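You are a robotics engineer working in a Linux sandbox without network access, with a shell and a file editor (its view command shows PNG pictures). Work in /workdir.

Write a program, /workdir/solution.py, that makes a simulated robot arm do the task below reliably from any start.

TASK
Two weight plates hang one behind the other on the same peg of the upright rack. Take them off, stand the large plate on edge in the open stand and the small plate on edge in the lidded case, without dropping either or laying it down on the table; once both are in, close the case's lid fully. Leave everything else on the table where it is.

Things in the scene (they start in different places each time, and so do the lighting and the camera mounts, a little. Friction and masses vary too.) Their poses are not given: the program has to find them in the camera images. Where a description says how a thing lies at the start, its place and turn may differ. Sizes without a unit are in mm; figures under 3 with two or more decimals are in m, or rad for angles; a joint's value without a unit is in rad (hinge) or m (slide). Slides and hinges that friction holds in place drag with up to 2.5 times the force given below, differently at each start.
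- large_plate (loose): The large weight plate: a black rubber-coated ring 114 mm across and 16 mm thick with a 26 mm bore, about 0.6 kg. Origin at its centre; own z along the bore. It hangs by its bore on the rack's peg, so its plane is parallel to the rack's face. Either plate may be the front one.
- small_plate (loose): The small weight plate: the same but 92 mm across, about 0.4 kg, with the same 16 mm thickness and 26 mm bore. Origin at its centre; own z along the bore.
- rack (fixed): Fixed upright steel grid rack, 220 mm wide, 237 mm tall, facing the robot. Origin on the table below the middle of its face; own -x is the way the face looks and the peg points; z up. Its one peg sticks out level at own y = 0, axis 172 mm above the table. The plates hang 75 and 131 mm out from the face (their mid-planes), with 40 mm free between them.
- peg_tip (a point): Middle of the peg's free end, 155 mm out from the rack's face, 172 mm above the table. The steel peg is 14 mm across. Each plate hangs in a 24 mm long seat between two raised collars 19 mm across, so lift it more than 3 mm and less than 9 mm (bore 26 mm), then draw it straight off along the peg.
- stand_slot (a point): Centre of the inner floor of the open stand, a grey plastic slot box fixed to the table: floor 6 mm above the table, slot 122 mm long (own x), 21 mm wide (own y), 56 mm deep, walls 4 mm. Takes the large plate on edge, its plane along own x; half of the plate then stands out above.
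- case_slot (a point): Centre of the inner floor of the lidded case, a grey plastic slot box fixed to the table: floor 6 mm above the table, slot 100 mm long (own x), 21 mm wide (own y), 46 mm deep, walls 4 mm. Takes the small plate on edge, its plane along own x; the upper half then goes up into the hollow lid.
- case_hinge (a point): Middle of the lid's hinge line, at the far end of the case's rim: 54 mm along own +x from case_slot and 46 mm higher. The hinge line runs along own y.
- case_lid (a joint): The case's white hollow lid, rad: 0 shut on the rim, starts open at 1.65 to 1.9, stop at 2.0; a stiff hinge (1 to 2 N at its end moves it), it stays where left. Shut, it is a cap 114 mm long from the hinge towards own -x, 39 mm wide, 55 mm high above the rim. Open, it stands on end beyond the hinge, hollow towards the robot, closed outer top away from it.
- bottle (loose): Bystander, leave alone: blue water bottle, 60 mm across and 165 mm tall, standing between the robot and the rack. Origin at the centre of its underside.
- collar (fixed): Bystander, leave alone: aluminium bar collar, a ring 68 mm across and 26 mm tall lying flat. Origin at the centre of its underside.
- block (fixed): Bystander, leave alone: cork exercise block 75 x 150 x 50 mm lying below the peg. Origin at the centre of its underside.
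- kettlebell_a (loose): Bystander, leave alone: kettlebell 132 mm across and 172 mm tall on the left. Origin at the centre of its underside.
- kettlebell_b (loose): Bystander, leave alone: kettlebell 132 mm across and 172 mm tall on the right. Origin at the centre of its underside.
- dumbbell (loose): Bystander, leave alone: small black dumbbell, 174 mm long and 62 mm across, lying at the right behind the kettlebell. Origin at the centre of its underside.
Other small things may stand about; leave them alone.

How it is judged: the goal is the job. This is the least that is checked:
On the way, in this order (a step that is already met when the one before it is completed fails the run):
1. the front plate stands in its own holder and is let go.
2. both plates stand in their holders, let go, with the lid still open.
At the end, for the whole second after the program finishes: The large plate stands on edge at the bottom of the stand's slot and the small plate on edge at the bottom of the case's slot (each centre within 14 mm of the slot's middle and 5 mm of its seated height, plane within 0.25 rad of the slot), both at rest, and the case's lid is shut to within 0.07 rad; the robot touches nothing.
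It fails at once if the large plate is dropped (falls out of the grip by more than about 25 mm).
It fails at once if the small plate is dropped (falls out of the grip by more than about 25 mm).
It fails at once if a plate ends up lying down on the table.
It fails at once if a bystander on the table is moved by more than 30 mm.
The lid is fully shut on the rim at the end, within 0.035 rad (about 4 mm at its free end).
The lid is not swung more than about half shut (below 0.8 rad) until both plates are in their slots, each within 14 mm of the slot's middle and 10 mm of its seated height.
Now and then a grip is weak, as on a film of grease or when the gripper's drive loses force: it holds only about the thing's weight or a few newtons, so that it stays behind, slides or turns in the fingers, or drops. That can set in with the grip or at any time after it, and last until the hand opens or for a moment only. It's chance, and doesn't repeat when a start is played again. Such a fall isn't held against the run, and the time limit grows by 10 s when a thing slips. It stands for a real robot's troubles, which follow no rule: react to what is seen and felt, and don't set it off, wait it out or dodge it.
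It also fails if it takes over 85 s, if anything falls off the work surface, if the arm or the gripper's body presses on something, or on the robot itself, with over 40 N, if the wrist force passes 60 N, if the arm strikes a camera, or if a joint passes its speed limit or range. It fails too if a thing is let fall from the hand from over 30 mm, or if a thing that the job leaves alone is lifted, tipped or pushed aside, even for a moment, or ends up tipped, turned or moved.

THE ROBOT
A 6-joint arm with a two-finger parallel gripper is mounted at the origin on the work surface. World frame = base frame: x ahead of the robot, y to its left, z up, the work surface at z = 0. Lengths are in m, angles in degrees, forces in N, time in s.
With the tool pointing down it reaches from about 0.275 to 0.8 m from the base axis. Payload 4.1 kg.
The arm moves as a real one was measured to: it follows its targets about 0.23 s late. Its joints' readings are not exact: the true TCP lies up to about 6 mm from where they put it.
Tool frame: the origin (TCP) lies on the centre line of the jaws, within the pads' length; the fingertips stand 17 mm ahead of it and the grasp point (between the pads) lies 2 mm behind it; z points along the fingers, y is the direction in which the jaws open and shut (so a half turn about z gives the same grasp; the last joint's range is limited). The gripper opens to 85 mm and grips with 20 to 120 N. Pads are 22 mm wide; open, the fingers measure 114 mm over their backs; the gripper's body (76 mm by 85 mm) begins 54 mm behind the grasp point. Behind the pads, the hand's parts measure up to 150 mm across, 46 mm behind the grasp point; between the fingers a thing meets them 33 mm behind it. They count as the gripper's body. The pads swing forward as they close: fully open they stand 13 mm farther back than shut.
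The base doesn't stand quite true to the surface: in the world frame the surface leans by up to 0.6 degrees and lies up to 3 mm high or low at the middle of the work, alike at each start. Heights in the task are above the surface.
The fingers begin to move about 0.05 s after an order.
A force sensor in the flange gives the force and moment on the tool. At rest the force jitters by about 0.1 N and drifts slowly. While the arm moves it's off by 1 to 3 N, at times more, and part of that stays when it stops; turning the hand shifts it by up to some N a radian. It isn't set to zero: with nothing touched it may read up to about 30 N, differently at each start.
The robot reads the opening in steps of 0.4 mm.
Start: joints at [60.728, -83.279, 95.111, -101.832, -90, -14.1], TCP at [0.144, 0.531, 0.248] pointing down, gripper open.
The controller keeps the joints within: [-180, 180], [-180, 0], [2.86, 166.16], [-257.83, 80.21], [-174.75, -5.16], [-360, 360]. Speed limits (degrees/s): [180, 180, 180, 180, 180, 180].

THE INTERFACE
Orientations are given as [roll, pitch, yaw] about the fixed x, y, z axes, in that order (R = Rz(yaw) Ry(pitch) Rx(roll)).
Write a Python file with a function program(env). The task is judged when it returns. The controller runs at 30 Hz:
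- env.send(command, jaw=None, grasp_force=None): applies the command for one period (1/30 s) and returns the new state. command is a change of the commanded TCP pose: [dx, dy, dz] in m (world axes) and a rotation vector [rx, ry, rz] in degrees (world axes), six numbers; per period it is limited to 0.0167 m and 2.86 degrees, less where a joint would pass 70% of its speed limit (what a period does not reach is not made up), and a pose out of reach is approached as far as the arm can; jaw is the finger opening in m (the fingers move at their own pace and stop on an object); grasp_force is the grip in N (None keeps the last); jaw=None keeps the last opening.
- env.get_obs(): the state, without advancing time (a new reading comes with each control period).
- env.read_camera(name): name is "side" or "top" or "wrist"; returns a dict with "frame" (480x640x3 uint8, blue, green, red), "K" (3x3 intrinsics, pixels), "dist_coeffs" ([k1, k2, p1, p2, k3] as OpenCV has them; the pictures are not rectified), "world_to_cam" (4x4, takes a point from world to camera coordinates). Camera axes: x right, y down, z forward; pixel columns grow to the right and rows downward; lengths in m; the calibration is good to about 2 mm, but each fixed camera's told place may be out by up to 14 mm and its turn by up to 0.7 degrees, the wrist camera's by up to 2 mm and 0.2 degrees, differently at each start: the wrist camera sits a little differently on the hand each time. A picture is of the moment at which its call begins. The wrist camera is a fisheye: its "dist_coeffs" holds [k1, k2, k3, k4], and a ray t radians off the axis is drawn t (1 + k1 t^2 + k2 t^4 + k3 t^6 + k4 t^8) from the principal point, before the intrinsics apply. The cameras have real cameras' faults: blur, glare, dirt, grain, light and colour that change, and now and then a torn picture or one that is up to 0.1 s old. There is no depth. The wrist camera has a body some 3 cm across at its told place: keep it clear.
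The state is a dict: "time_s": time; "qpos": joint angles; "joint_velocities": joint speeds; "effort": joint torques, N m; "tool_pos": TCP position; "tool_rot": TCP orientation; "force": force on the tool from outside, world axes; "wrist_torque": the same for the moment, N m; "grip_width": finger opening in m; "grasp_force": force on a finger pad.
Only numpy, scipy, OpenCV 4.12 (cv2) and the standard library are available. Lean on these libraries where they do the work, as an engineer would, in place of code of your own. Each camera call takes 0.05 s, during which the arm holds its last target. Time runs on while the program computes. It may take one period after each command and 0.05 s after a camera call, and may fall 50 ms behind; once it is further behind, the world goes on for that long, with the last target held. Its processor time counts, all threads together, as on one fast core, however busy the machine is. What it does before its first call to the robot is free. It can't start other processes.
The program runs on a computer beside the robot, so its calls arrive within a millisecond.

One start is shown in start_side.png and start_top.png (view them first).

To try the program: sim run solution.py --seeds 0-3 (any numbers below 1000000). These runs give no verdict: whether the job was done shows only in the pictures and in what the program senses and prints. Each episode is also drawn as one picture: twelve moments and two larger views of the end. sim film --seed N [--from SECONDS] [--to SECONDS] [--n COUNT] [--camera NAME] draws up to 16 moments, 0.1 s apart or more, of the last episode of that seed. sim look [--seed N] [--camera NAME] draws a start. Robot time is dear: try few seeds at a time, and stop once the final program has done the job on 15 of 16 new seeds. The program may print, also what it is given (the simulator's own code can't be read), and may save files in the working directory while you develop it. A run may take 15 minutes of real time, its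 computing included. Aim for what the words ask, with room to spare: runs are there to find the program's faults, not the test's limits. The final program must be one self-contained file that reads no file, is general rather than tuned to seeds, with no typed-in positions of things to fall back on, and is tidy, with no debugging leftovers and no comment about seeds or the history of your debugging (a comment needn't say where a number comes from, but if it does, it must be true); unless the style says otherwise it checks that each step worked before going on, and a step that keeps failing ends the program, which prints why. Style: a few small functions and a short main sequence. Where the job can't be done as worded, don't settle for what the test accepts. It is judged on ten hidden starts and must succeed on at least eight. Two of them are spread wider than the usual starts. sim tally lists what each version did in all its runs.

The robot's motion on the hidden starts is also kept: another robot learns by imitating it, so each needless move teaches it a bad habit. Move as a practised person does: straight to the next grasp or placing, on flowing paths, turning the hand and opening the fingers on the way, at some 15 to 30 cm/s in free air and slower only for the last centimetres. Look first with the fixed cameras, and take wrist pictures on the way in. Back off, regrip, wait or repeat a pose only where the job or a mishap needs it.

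View /workdir/start_side.png

View /workdir/start_top.png

```bash
cd /workdir; ls -la; sim --help; sim run --help; sim look --help; sim film --help; nproc; python3 -c "import numpy,scipy,cv2,sys;print(sys.version,numpy.__version__,scipy.__version__,cv2.__version__)"
```

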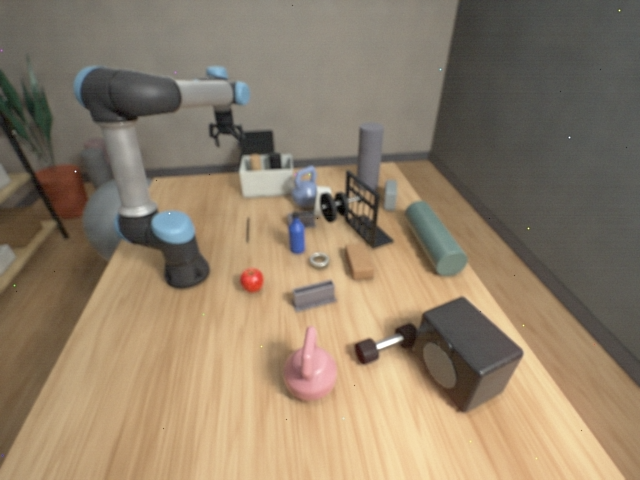

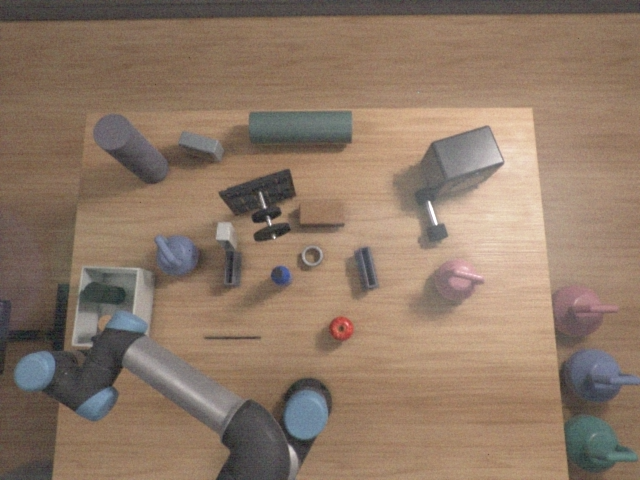

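```text
total 828
drwxr-xr-x  3 agent agent   4096 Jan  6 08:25 .
drwxr-xr-x 23 root  root    4096 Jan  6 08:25 ..
drwxr-xr-x  2 agent agent   4096 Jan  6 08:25 pics
-rw-r--r--  1 agent agent 366872 Jan  1  1970 start_side.png
-rw-r--r--  1 agent agent 466408 Jan  1  1970 start_top.png
usage: sim [-h] {run,look,film,tally} ...

positional arguments:
  {run,look,film,tally}

options:
  -h, --help            show this help message and exit
usage: sim run [-h] [--seeds SEEDS] [--film] program

positional arguments:
  program

options:
  -h, --help     show this help message and exit
  --seeds SEEDS
  --film
usage: sim look [-h] [--seed SEED] [--camera CAMERA]

options:
  -h, --help       show this help message and exit
  --seed SEED
  --camera CAMERA
usage: sim film [-h] [--seed SEED] [--from START] [--to STOP] [--n N]
                [--camera CAMERA]

options:
  -h, --help       show this help message and exit
  --seed SEED
  --from START
  --to STOP
  --n N
  --camera CAMERA
4
3.13.15 (main, Aug  5 2026, 12:25:43) [GCC 15.3.0] 2.3.5 1.16.1 4.12.0
```

```bash
cd /workdir; for s in 0 1 2 3 4 5; do sim look --seed $s --camera top; done; sim look --seed 0 --camera wrist; sim look --seed 0; ls pics; sim tally
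```

```text
picture: /workdir/pics/look_1.png
picture: /workdir/pics/look_2.png
picture: /workdir/pics/look_3.png
picture: /workdir/pics/look_4.png
picture: /workdir/pics/look_5.png
picture: /workdir/pics/look_6.png
picture: /workdir/pics/look_7.png
picture: /workdir/pics/look_8.png
look_1.png
look_2.png
look_3.png
look_4.png
look_5.png
look_6.png
look_7.png
look_8.png
no runs yet
```

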